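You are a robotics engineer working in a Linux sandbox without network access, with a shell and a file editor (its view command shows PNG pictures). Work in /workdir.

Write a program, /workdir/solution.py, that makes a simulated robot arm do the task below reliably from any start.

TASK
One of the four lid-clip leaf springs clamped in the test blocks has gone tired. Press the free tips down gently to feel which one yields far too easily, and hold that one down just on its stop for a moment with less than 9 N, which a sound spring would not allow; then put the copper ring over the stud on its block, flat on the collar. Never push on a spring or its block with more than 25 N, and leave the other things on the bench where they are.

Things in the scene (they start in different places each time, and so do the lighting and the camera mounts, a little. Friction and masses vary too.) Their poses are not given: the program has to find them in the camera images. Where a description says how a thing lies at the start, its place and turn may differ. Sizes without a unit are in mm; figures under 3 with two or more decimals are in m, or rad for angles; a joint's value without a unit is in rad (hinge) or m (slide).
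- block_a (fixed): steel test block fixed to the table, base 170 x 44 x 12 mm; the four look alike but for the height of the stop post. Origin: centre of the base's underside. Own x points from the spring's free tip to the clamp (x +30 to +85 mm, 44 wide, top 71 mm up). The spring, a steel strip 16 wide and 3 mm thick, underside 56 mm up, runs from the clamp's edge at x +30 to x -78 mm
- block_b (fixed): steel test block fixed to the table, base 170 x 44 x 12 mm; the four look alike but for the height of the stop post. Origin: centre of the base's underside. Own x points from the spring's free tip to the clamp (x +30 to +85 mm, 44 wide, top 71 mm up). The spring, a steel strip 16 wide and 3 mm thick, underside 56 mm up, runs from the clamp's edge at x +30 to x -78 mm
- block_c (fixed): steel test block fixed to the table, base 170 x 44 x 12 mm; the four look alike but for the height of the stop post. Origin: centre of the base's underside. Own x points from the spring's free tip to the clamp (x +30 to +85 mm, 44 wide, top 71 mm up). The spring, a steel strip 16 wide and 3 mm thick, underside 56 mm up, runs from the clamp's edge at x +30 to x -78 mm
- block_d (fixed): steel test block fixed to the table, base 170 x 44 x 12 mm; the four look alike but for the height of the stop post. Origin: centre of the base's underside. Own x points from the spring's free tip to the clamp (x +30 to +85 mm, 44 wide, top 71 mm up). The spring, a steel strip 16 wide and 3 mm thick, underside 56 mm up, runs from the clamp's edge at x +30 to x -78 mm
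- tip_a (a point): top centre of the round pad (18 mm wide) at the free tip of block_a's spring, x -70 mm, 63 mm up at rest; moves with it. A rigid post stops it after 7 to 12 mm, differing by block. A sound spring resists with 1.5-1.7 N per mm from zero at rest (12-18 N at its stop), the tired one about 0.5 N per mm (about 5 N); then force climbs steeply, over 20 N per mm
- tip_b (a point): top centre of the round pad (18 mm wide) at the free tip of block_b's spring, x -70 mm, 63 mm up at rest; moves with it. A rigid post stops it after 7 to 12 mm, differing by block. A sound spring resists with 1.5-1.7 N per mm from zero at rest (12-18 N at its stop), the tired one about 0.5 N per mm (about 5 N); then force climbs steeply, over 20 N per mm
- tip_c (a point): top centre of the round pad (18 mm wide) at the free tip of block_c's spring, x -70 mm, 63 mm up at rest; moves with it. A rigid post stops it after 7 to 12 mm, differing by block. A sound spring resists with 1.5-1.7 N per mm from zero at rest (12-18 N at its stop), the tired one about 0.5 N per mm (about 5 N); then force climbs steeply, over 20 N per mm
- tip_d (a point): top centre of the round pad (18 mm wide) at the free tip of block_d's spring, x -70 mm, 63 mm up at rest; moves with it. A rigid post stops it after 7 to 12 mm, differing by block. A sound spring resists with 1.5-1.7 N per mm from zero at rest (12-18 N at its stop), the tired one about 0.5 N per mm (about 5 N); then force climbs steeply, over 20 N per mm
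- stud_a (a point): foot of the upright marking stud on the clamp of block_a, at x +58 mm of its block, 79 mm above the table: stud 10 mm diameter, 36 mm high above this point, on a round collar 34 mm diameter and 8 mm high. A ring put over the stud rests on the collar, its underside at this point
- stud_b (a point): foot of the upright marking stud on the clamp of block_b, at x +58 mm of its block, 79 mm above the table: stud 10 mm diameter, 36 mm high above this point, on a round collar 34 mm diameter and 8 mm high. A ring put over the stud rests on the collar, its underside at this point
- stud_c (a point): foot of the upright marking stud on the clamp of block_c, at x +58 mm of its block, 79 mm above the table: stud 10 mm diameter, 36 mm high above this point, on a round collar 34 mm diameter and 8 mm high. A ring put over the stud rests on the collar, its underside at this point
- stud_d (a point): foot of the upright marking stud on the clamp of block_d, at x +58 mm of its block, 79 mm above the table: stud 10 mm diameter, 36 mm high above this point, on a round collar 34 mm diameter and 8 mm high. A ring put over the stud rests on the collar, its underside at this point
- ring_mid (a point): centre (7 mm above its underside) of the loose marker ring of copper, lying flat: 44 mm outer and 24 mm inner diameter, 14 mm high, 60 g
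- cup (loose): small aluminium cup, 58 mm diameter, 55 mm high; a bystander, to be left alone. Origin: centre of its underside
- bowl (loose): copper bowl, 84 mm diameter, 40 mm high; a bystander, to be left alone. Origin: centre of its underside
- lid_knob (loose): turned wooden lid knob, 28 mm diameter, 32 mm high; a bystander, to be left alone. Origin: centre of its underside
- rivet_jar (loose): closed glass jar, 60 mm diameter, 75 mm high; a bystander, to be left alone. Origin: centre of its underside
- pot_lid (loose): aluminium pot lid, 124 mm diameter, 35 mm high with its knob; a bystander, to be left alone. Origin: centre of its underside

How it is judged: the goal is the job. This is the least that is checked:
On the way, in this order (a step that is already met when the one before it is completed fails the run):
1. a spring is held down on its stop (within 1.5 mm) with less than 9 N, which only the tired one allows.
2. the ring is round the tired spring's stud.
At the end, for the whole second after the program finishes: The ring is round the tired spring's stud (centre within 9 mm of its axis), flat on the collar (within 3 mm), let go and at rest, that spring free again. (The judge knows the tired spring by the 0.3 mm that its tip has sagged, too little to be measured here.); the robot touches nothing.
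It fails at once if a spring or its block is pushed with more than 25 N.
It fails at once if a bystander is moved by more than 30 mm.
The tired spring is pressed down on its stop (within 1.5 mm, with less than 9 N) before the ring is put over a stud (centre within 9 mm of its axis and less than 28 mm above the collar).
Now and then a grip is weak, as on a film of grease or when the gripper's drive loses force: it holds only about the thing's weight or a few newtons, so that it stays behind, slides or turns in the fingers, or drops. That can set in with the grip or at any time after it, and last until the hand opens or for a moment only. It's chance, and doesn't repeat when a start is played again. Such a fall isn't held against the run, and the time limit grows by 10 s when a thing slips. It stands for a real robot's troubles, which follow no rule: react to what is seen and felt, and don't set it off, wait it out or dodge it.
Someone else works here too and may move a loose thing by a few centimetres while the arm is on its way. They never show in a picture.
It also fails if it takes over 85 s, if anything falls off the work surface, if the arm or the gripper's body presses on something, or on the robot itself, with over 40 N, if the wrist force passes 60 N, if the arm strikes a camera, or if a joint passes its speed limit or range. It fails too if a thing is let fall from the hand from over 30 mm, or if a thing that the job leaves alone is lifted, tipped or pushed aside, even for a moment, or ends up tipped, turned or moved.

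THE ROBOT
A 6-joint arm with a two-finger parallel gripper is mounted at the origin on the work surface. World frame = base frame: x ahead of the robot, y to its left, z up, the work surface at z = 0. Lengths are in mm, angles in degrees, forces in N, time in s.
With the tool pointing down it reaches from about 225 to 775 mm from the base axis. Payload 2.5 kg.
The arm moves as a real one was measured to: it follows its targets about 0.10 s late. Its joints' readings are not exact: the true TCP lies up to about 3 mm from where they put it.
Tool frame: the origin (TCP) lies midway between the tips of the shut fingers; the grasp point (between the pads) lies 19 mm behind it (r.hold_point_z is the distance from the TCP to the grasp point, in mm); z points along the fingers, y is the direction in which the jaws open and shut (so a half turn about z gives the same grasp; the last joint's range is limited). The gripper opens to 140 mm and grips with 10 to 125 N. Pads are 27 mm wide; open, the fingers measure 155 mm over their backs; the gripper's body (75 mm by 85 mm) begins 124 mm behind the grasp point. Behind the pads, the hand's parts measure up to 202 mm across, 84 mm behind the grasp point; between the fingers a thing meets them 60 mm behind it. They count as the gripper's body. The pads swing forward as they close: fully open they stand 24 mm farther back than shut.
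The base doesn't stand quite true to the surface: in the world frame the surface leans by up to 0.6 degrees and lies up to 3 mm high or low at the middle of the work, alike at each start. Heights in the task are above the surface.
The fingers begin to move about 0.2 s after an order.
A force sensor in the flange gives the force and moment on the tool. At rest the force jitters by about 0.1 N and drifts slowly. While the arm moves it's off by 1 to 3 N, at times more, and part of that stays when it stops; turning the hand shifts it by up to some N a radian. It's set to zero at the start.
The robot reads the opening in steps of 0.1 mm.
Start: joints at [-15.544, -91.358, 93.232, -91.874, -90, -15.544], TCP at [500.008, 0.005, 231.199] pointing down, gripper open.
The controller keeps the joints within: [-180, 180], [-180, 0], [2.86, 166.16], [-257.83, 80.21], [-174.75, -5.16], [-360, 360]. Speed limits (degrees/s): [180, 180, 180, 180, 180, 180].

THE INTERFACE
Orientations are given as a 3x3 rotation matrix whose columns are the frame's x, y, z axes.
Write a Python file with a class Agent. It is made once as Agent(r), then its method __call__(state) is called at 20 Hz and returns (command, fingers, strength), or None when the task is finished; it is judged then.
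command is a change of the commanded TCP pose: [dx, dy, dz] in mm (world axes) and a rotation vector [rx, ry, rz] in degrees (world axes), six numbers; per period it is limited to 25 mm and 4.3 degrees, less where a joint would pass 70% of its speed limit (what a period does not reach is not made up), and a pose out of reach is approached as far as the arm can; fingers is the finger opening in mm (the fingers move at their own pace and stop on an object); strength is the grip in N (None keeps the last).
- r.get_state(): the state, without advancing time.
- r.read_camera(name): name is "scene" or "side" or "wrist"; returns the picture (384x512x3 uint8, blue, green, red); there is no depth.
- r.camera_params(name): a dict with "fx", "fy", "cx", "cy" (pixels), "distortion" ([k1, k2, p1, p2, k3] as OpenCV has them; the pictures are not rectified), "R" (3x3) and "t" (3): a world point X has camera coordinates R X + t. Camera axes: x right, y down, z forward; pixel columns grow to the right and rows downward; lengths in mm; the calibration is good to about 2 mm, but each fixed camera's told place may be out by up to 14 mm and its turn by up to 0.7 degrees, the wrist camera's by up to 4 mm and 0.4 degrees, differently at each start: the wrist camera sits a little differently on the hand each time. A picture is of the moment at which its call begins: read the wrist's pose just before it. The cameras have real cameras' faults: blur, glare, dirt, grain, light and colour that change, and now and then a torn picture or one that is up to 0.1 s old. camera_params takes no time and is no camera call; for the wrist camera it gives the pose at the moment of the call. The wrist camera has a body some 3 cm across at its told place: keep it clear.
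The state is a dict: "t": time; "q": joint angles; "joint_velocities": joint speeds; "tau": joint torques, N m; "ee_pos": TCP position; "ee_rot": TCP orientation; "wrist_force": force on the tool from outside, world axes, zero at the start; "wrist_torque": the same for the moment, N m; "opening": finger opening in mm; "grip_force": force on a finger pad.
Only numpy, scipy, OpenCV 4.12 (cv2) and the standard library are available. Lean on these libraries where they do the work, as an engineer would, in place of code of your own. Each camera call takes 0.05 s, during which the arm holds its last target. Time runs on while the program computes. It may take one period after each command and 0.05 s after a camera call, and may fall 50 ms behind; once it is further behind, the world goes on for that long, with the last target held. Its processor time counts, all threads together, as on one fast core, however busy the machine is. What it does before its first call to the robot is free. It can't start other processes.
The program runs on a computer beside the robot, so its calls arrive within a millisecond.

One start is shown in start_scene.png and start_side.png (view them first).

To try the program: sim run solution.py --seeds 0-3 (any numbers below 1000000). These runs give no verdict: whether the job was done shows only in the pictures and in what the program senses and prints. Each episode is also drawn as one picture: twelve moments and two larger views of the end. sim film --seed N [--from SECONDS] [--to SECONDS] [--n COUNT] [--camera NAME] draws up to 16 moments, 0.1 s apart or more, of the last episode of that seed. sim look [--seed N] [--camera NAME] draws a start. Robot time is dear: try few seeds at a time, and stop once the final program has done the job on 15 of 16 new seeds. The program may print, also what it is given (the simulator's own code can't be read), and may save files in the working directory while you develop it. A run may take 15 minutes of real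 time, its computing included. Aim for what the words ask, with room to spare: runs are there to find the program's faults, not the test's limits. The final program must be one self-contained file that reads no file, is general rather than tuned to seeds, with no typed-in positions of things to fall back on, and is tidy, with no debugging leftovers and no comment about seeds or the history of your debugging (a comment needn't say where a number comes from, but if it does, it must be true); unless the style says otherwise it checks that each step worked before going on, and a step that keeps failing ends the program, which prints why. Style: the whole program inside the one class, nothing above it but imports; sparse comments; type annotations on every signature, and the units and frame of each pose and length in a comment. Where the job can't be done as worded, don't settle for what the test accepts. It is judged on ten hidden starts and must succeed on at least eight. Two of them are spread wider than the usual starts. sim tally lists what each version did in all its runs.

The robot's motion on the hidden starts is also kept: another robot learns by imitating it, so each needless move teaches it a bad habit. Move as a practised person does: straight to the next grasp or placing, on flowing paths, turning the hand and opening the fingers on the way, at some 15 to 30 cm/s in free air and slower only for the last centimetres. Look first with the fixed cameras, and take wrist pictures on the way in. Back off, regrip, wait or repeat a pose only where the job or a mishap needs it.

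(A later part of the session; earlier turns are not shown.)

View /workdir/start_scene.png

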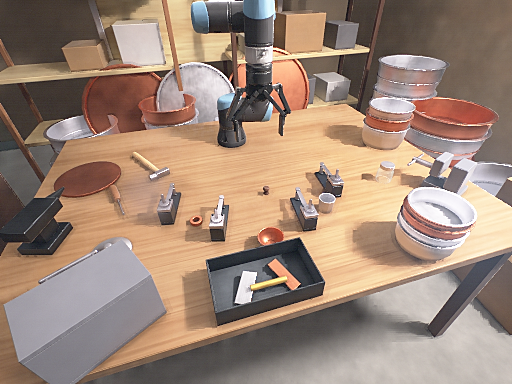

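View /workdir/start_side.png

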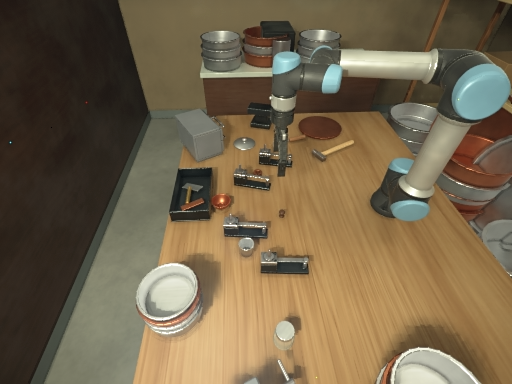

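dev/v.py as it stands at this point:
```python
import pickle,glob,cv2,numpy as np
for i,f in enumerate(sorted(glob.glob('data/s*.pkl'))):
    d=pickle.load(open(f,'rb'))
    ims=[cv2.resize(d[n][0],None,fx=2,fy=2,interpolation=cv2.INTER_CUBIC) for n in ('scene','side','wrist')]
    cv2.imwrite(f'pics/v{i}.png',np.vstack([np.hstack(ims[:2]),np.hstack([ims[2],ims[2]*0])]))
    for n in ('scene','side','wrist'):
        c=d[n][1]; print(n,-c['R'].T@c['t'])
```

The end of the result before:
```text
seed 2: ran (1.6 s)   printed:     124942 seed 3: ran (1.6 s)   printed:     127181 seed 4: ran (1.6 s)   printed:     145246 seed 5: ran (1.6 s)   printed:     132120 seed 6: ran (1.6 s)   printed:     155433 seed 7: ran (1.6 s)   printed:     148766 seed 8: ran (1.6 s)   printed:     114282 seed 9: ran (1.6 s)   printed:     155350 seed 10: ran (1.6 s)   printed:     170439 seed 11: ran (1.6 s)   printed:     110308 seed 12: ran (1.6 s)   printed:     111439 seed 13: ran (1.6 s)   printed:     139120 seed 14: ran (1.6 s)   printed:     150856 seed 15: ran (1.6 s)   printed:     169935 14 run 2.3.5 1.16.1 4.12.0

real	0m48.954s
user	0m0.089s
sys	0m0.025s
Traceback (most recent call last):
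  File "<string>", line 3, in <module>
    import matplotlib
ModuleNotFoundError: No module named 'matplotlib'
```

```bash
cd /workdir/data; i=2; for t in 124942 127181 145246 132120 155433 148766 114282 155350 170439 110308 111439 139120 150856 169935; do mv s_$t.pkl start$(printf %02d $i).pkl; i=$((i+1)); done; mv s000_883.pkl start00.pkl; mv s001_884.pkl start01.pkl; cd ..; cat > dev/v.py <<'E'
import pickle,glob,cv2,numpy as np
D=[pickle.load(open(f,'rb')) for f in sorted(glob.glob('data/start*.pkl'))]
for n in ('scene','side','wrist'):
    cv2.imwrite(f'pics/all_{n}.png',np.vstack([np.hstack([d[n][0] for d in D[i:i+4]]) for i in range(0,16,4)]))
E
python3 dev/v.py
```

View /workdir/pics/all_scene.png

View /workdir/pics/all_side.png

View /workdir/pics/all_wrist.png

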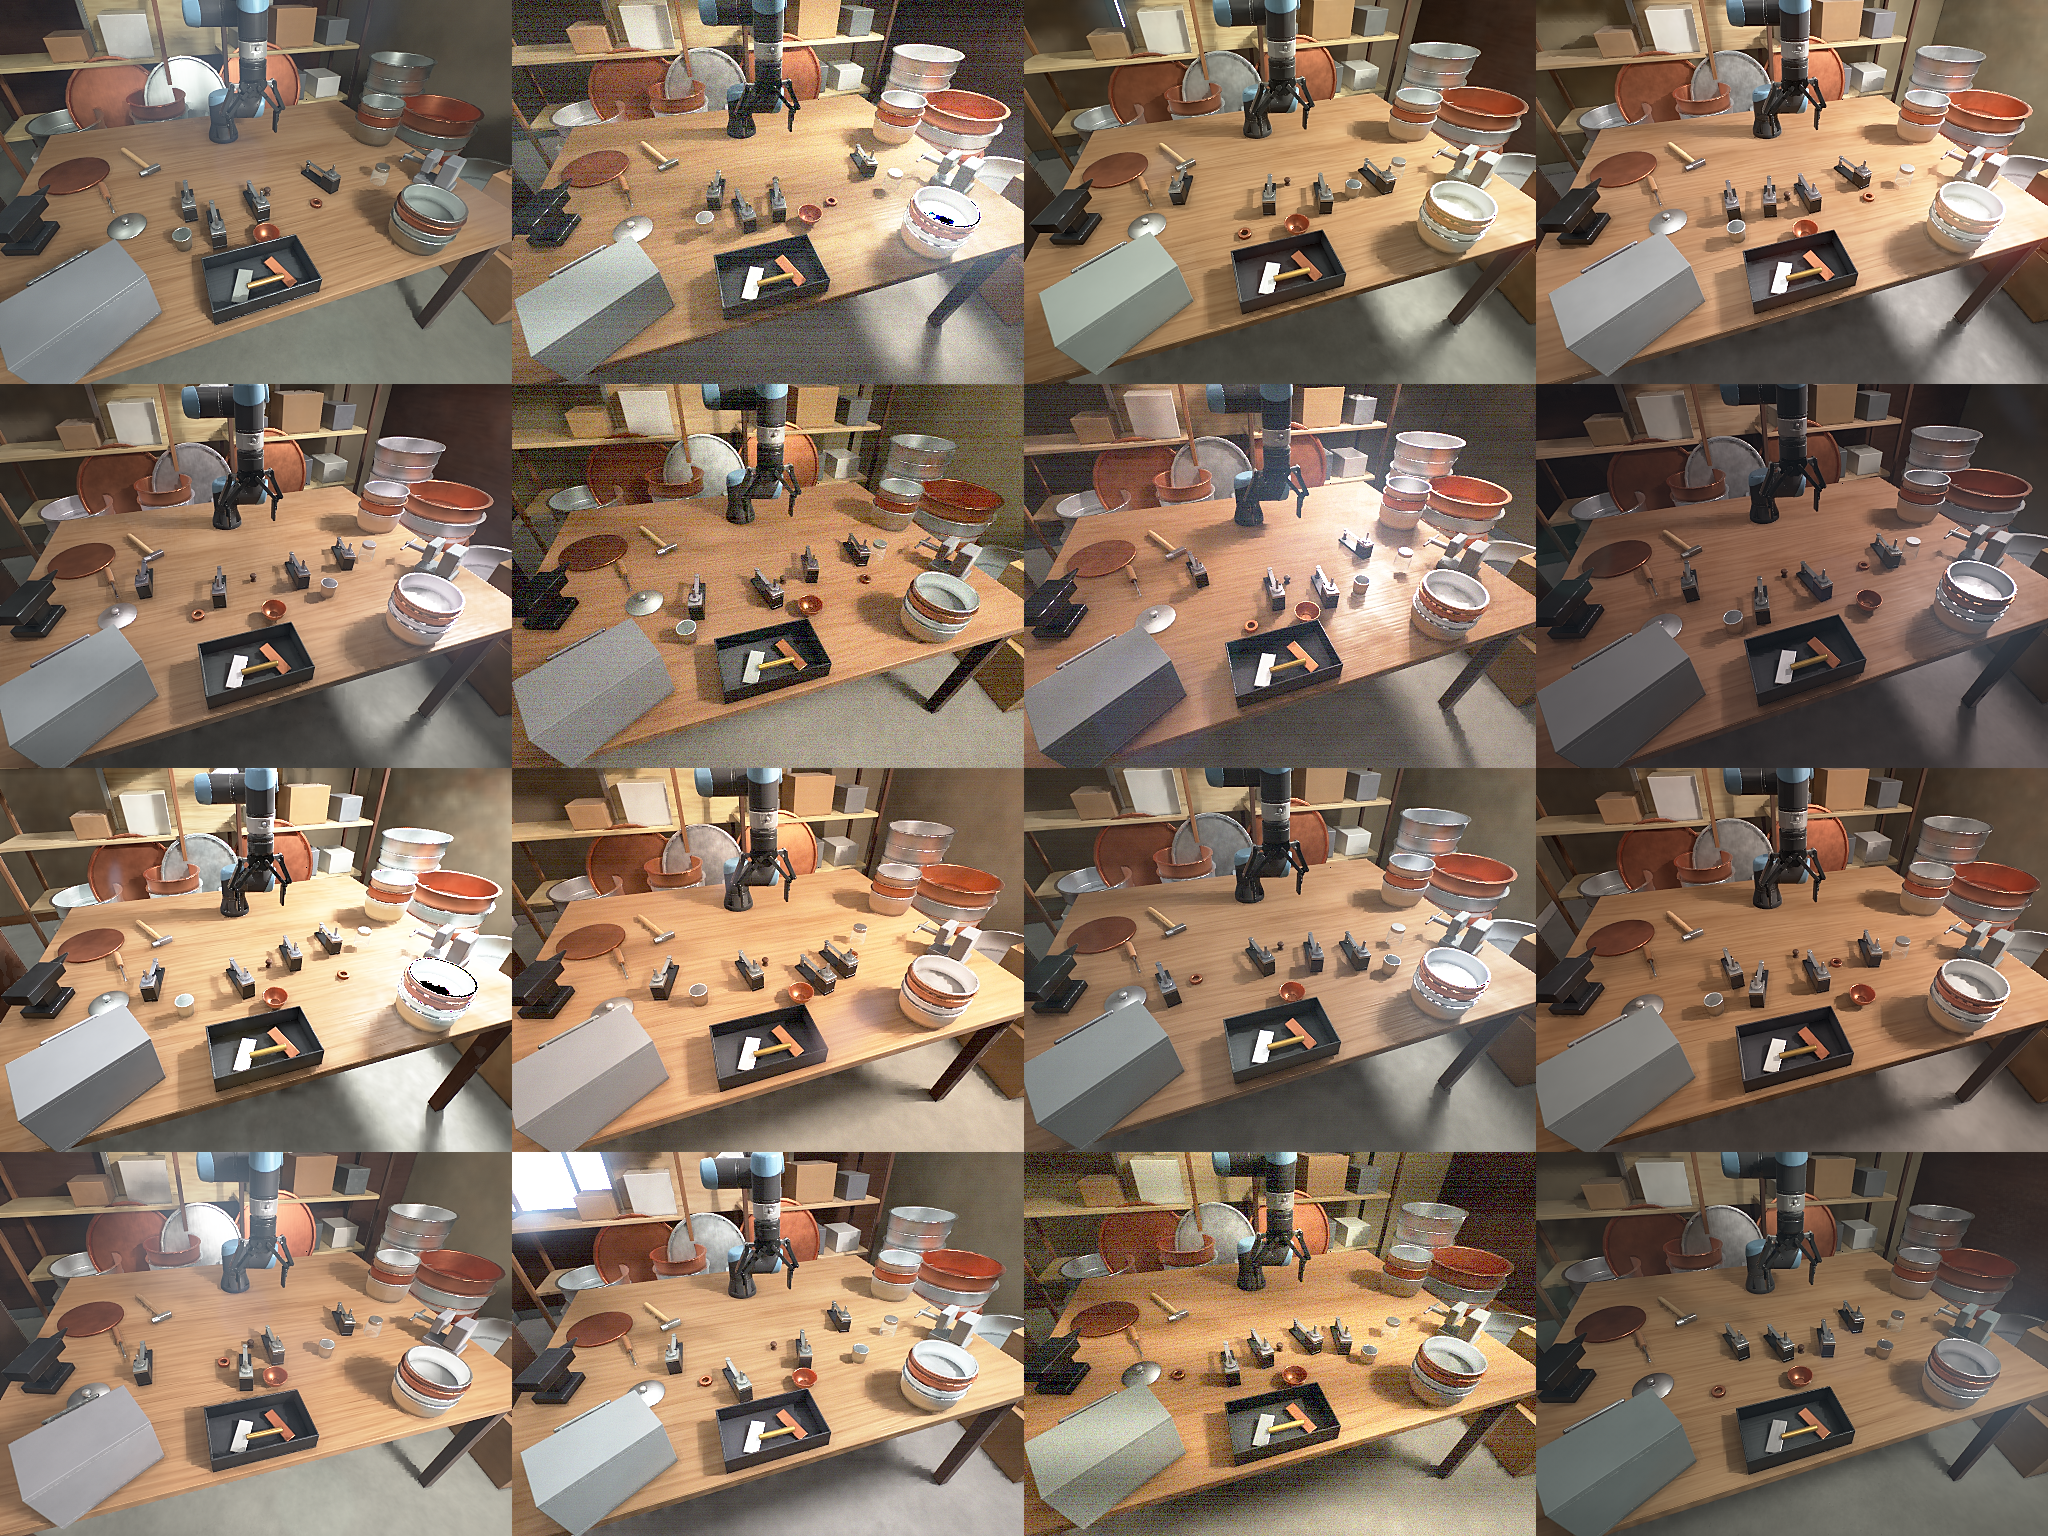

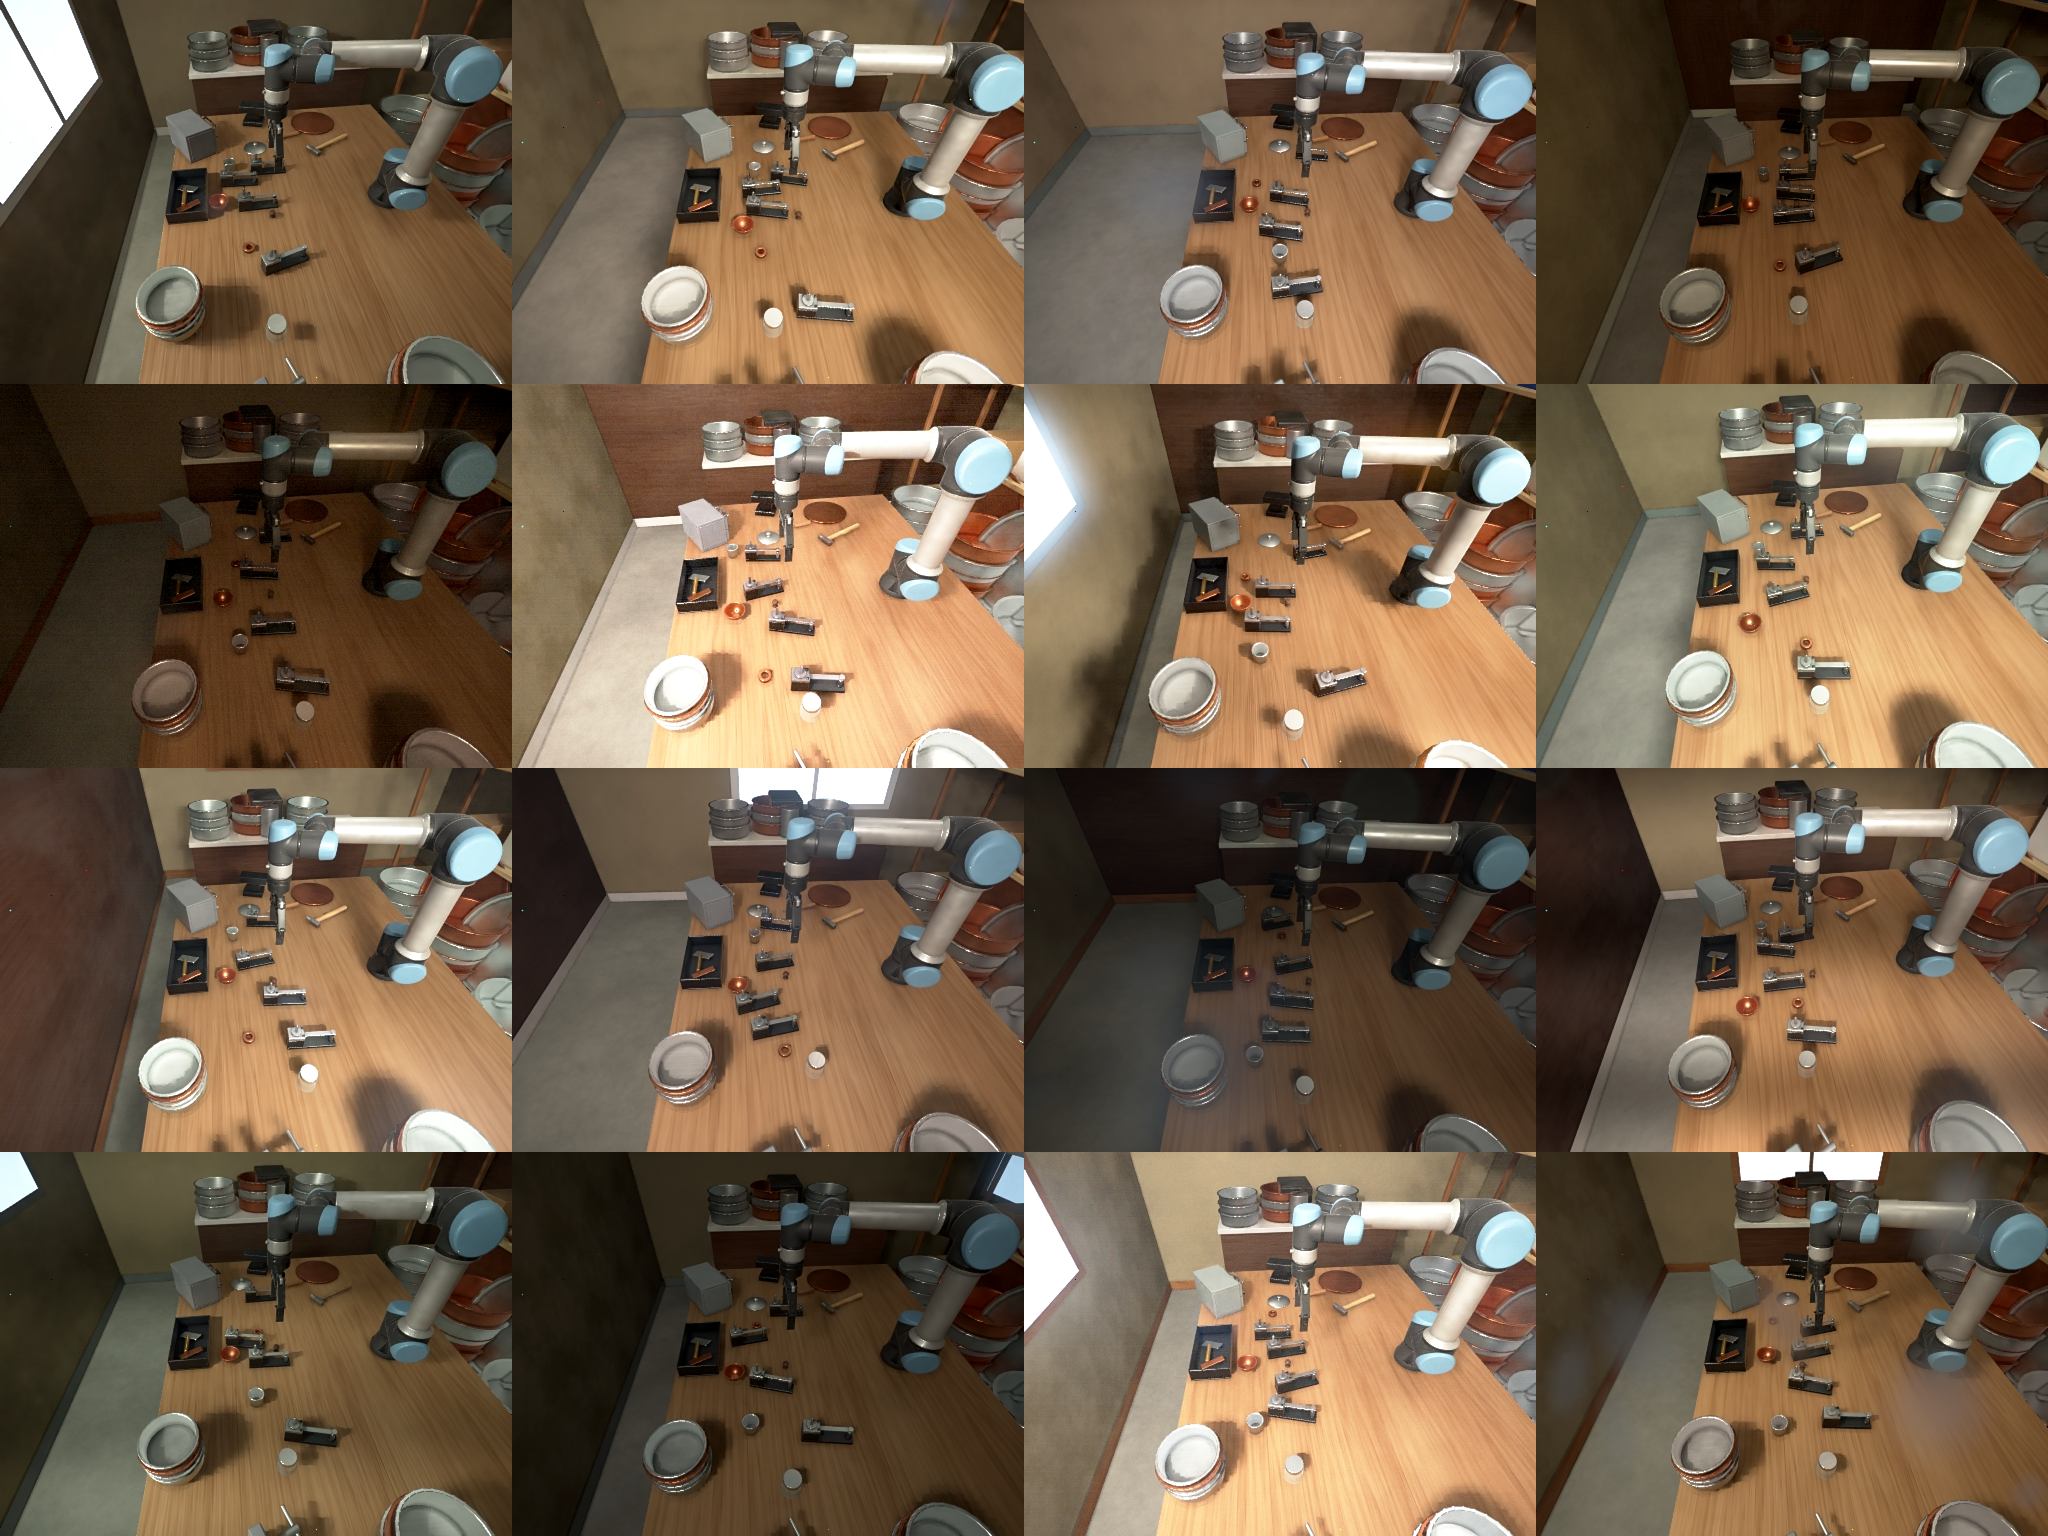

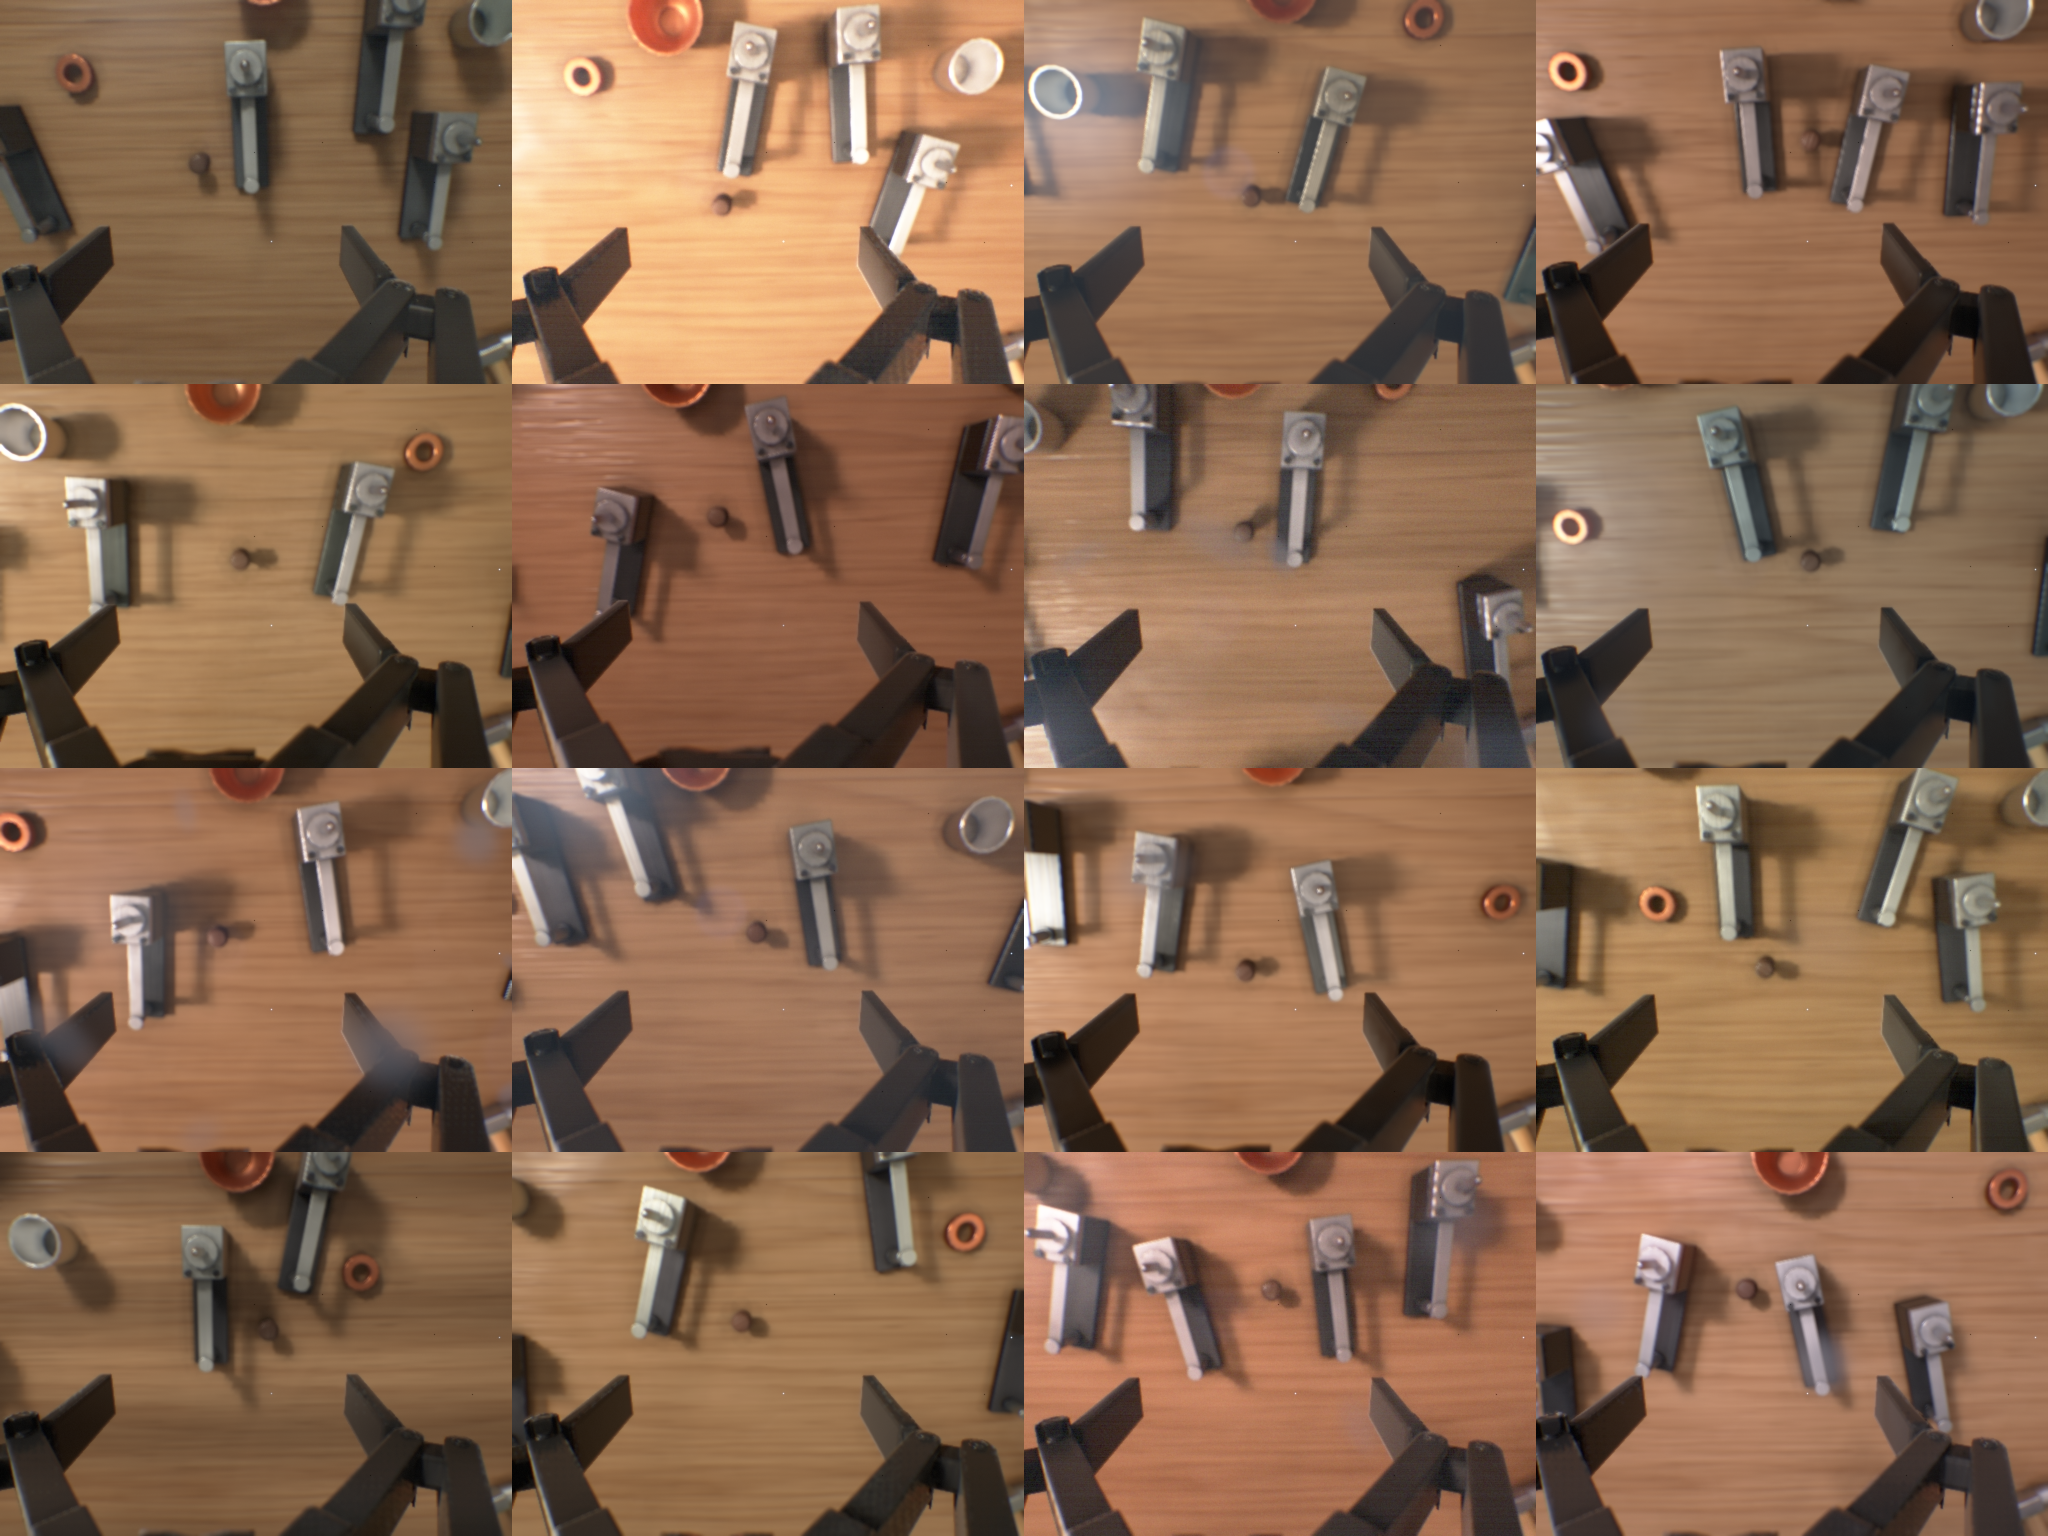

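```bash
cd /workdir; cat > dev/lib.py <<'E'
import pickle,glob,cv2,numpy as np,time
D=[pickle.load(open(f,'rb')) for f in sorted(glob.glob('/workdir/data/start*.pkl'))]
def proj(c,P):
    Q=P@c['R'].T+c['t']; x=Q[...,0]/Q[...,2]; y=Q[...,1]/Q[...,2]
    r2=x*x+y*y; k=1+c['distortion'][0]*r2+c['distortion'][1]*r2*r2
    return np.stack([c['fx']*x*k+c['cx'],c['fy']*y*k+c['cy']],-1)
def ortho(im,c,z,step=3,xr=(200,850),yr=(-620,620)):
    X,Y=np.meshgrid(np.arange(*xr,step),np.arange(*yr,step),indexing='ij')
    uv=proj(c,np.stack([X,Y,X*0+z],-1).astype(float)).astype(np.float32)
    return cv2.remap(im,uv,None,cv2.INTER_LINEAR)
def tile(ims,n):
    ims=list(ims)
    while len(ims)%n: ims.append(ims[0]*0)
    return np.vstack([np.hstack(ims[i:i+n]) for i in range(0,len(ims),n)])
E
cat > dev/f.py <<'E'
from lib import *
def feat(im,k):
    im=cv2.GaussianBlur(im,(0,0),0.7)
    sm=cv2.resize(im,None,fx=.25,fy=.25,interpolation=cv2.INTER_AREA)
    bg=cv2.resize(cv2.medianBlur(sm,k),im.shape[1::-1])
    l=np.log(im.astype(np.float32)+8)-np.log(bg.astype(np.float32)+8)
    b=np.log(bg.astype(np.float32)+8)
    return l,b
for n in ('scene','side','wrist'):
    out=[]
    for d in D:
        l,b=feat(d[n][0],17 if n!='wrist' else 41)
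        s=np.maximum(b[...,2]-b[...,0],.2)
        grey=(l[...,0]-l[...,2])/s; red=(l[...,2]-l[...,1])/s; lum=l.mean(2)
        f=np.stack([128+128*lum,128+128*grey,128+300*red],-1).clip(0,255).astype(np.uint8)
        o=[ortho(f[...,i],d[n][1],10,2.5) for i in (1,2)]
        out.append(np.vstack(o))
    cv2.imwrite(f'/workdir/pics/f_{n}.png',tile(out,4))
E
cd dev; python3 f.py
```

View /workdir/pics/f_scene.png

View /workdir/pics/f_side.png

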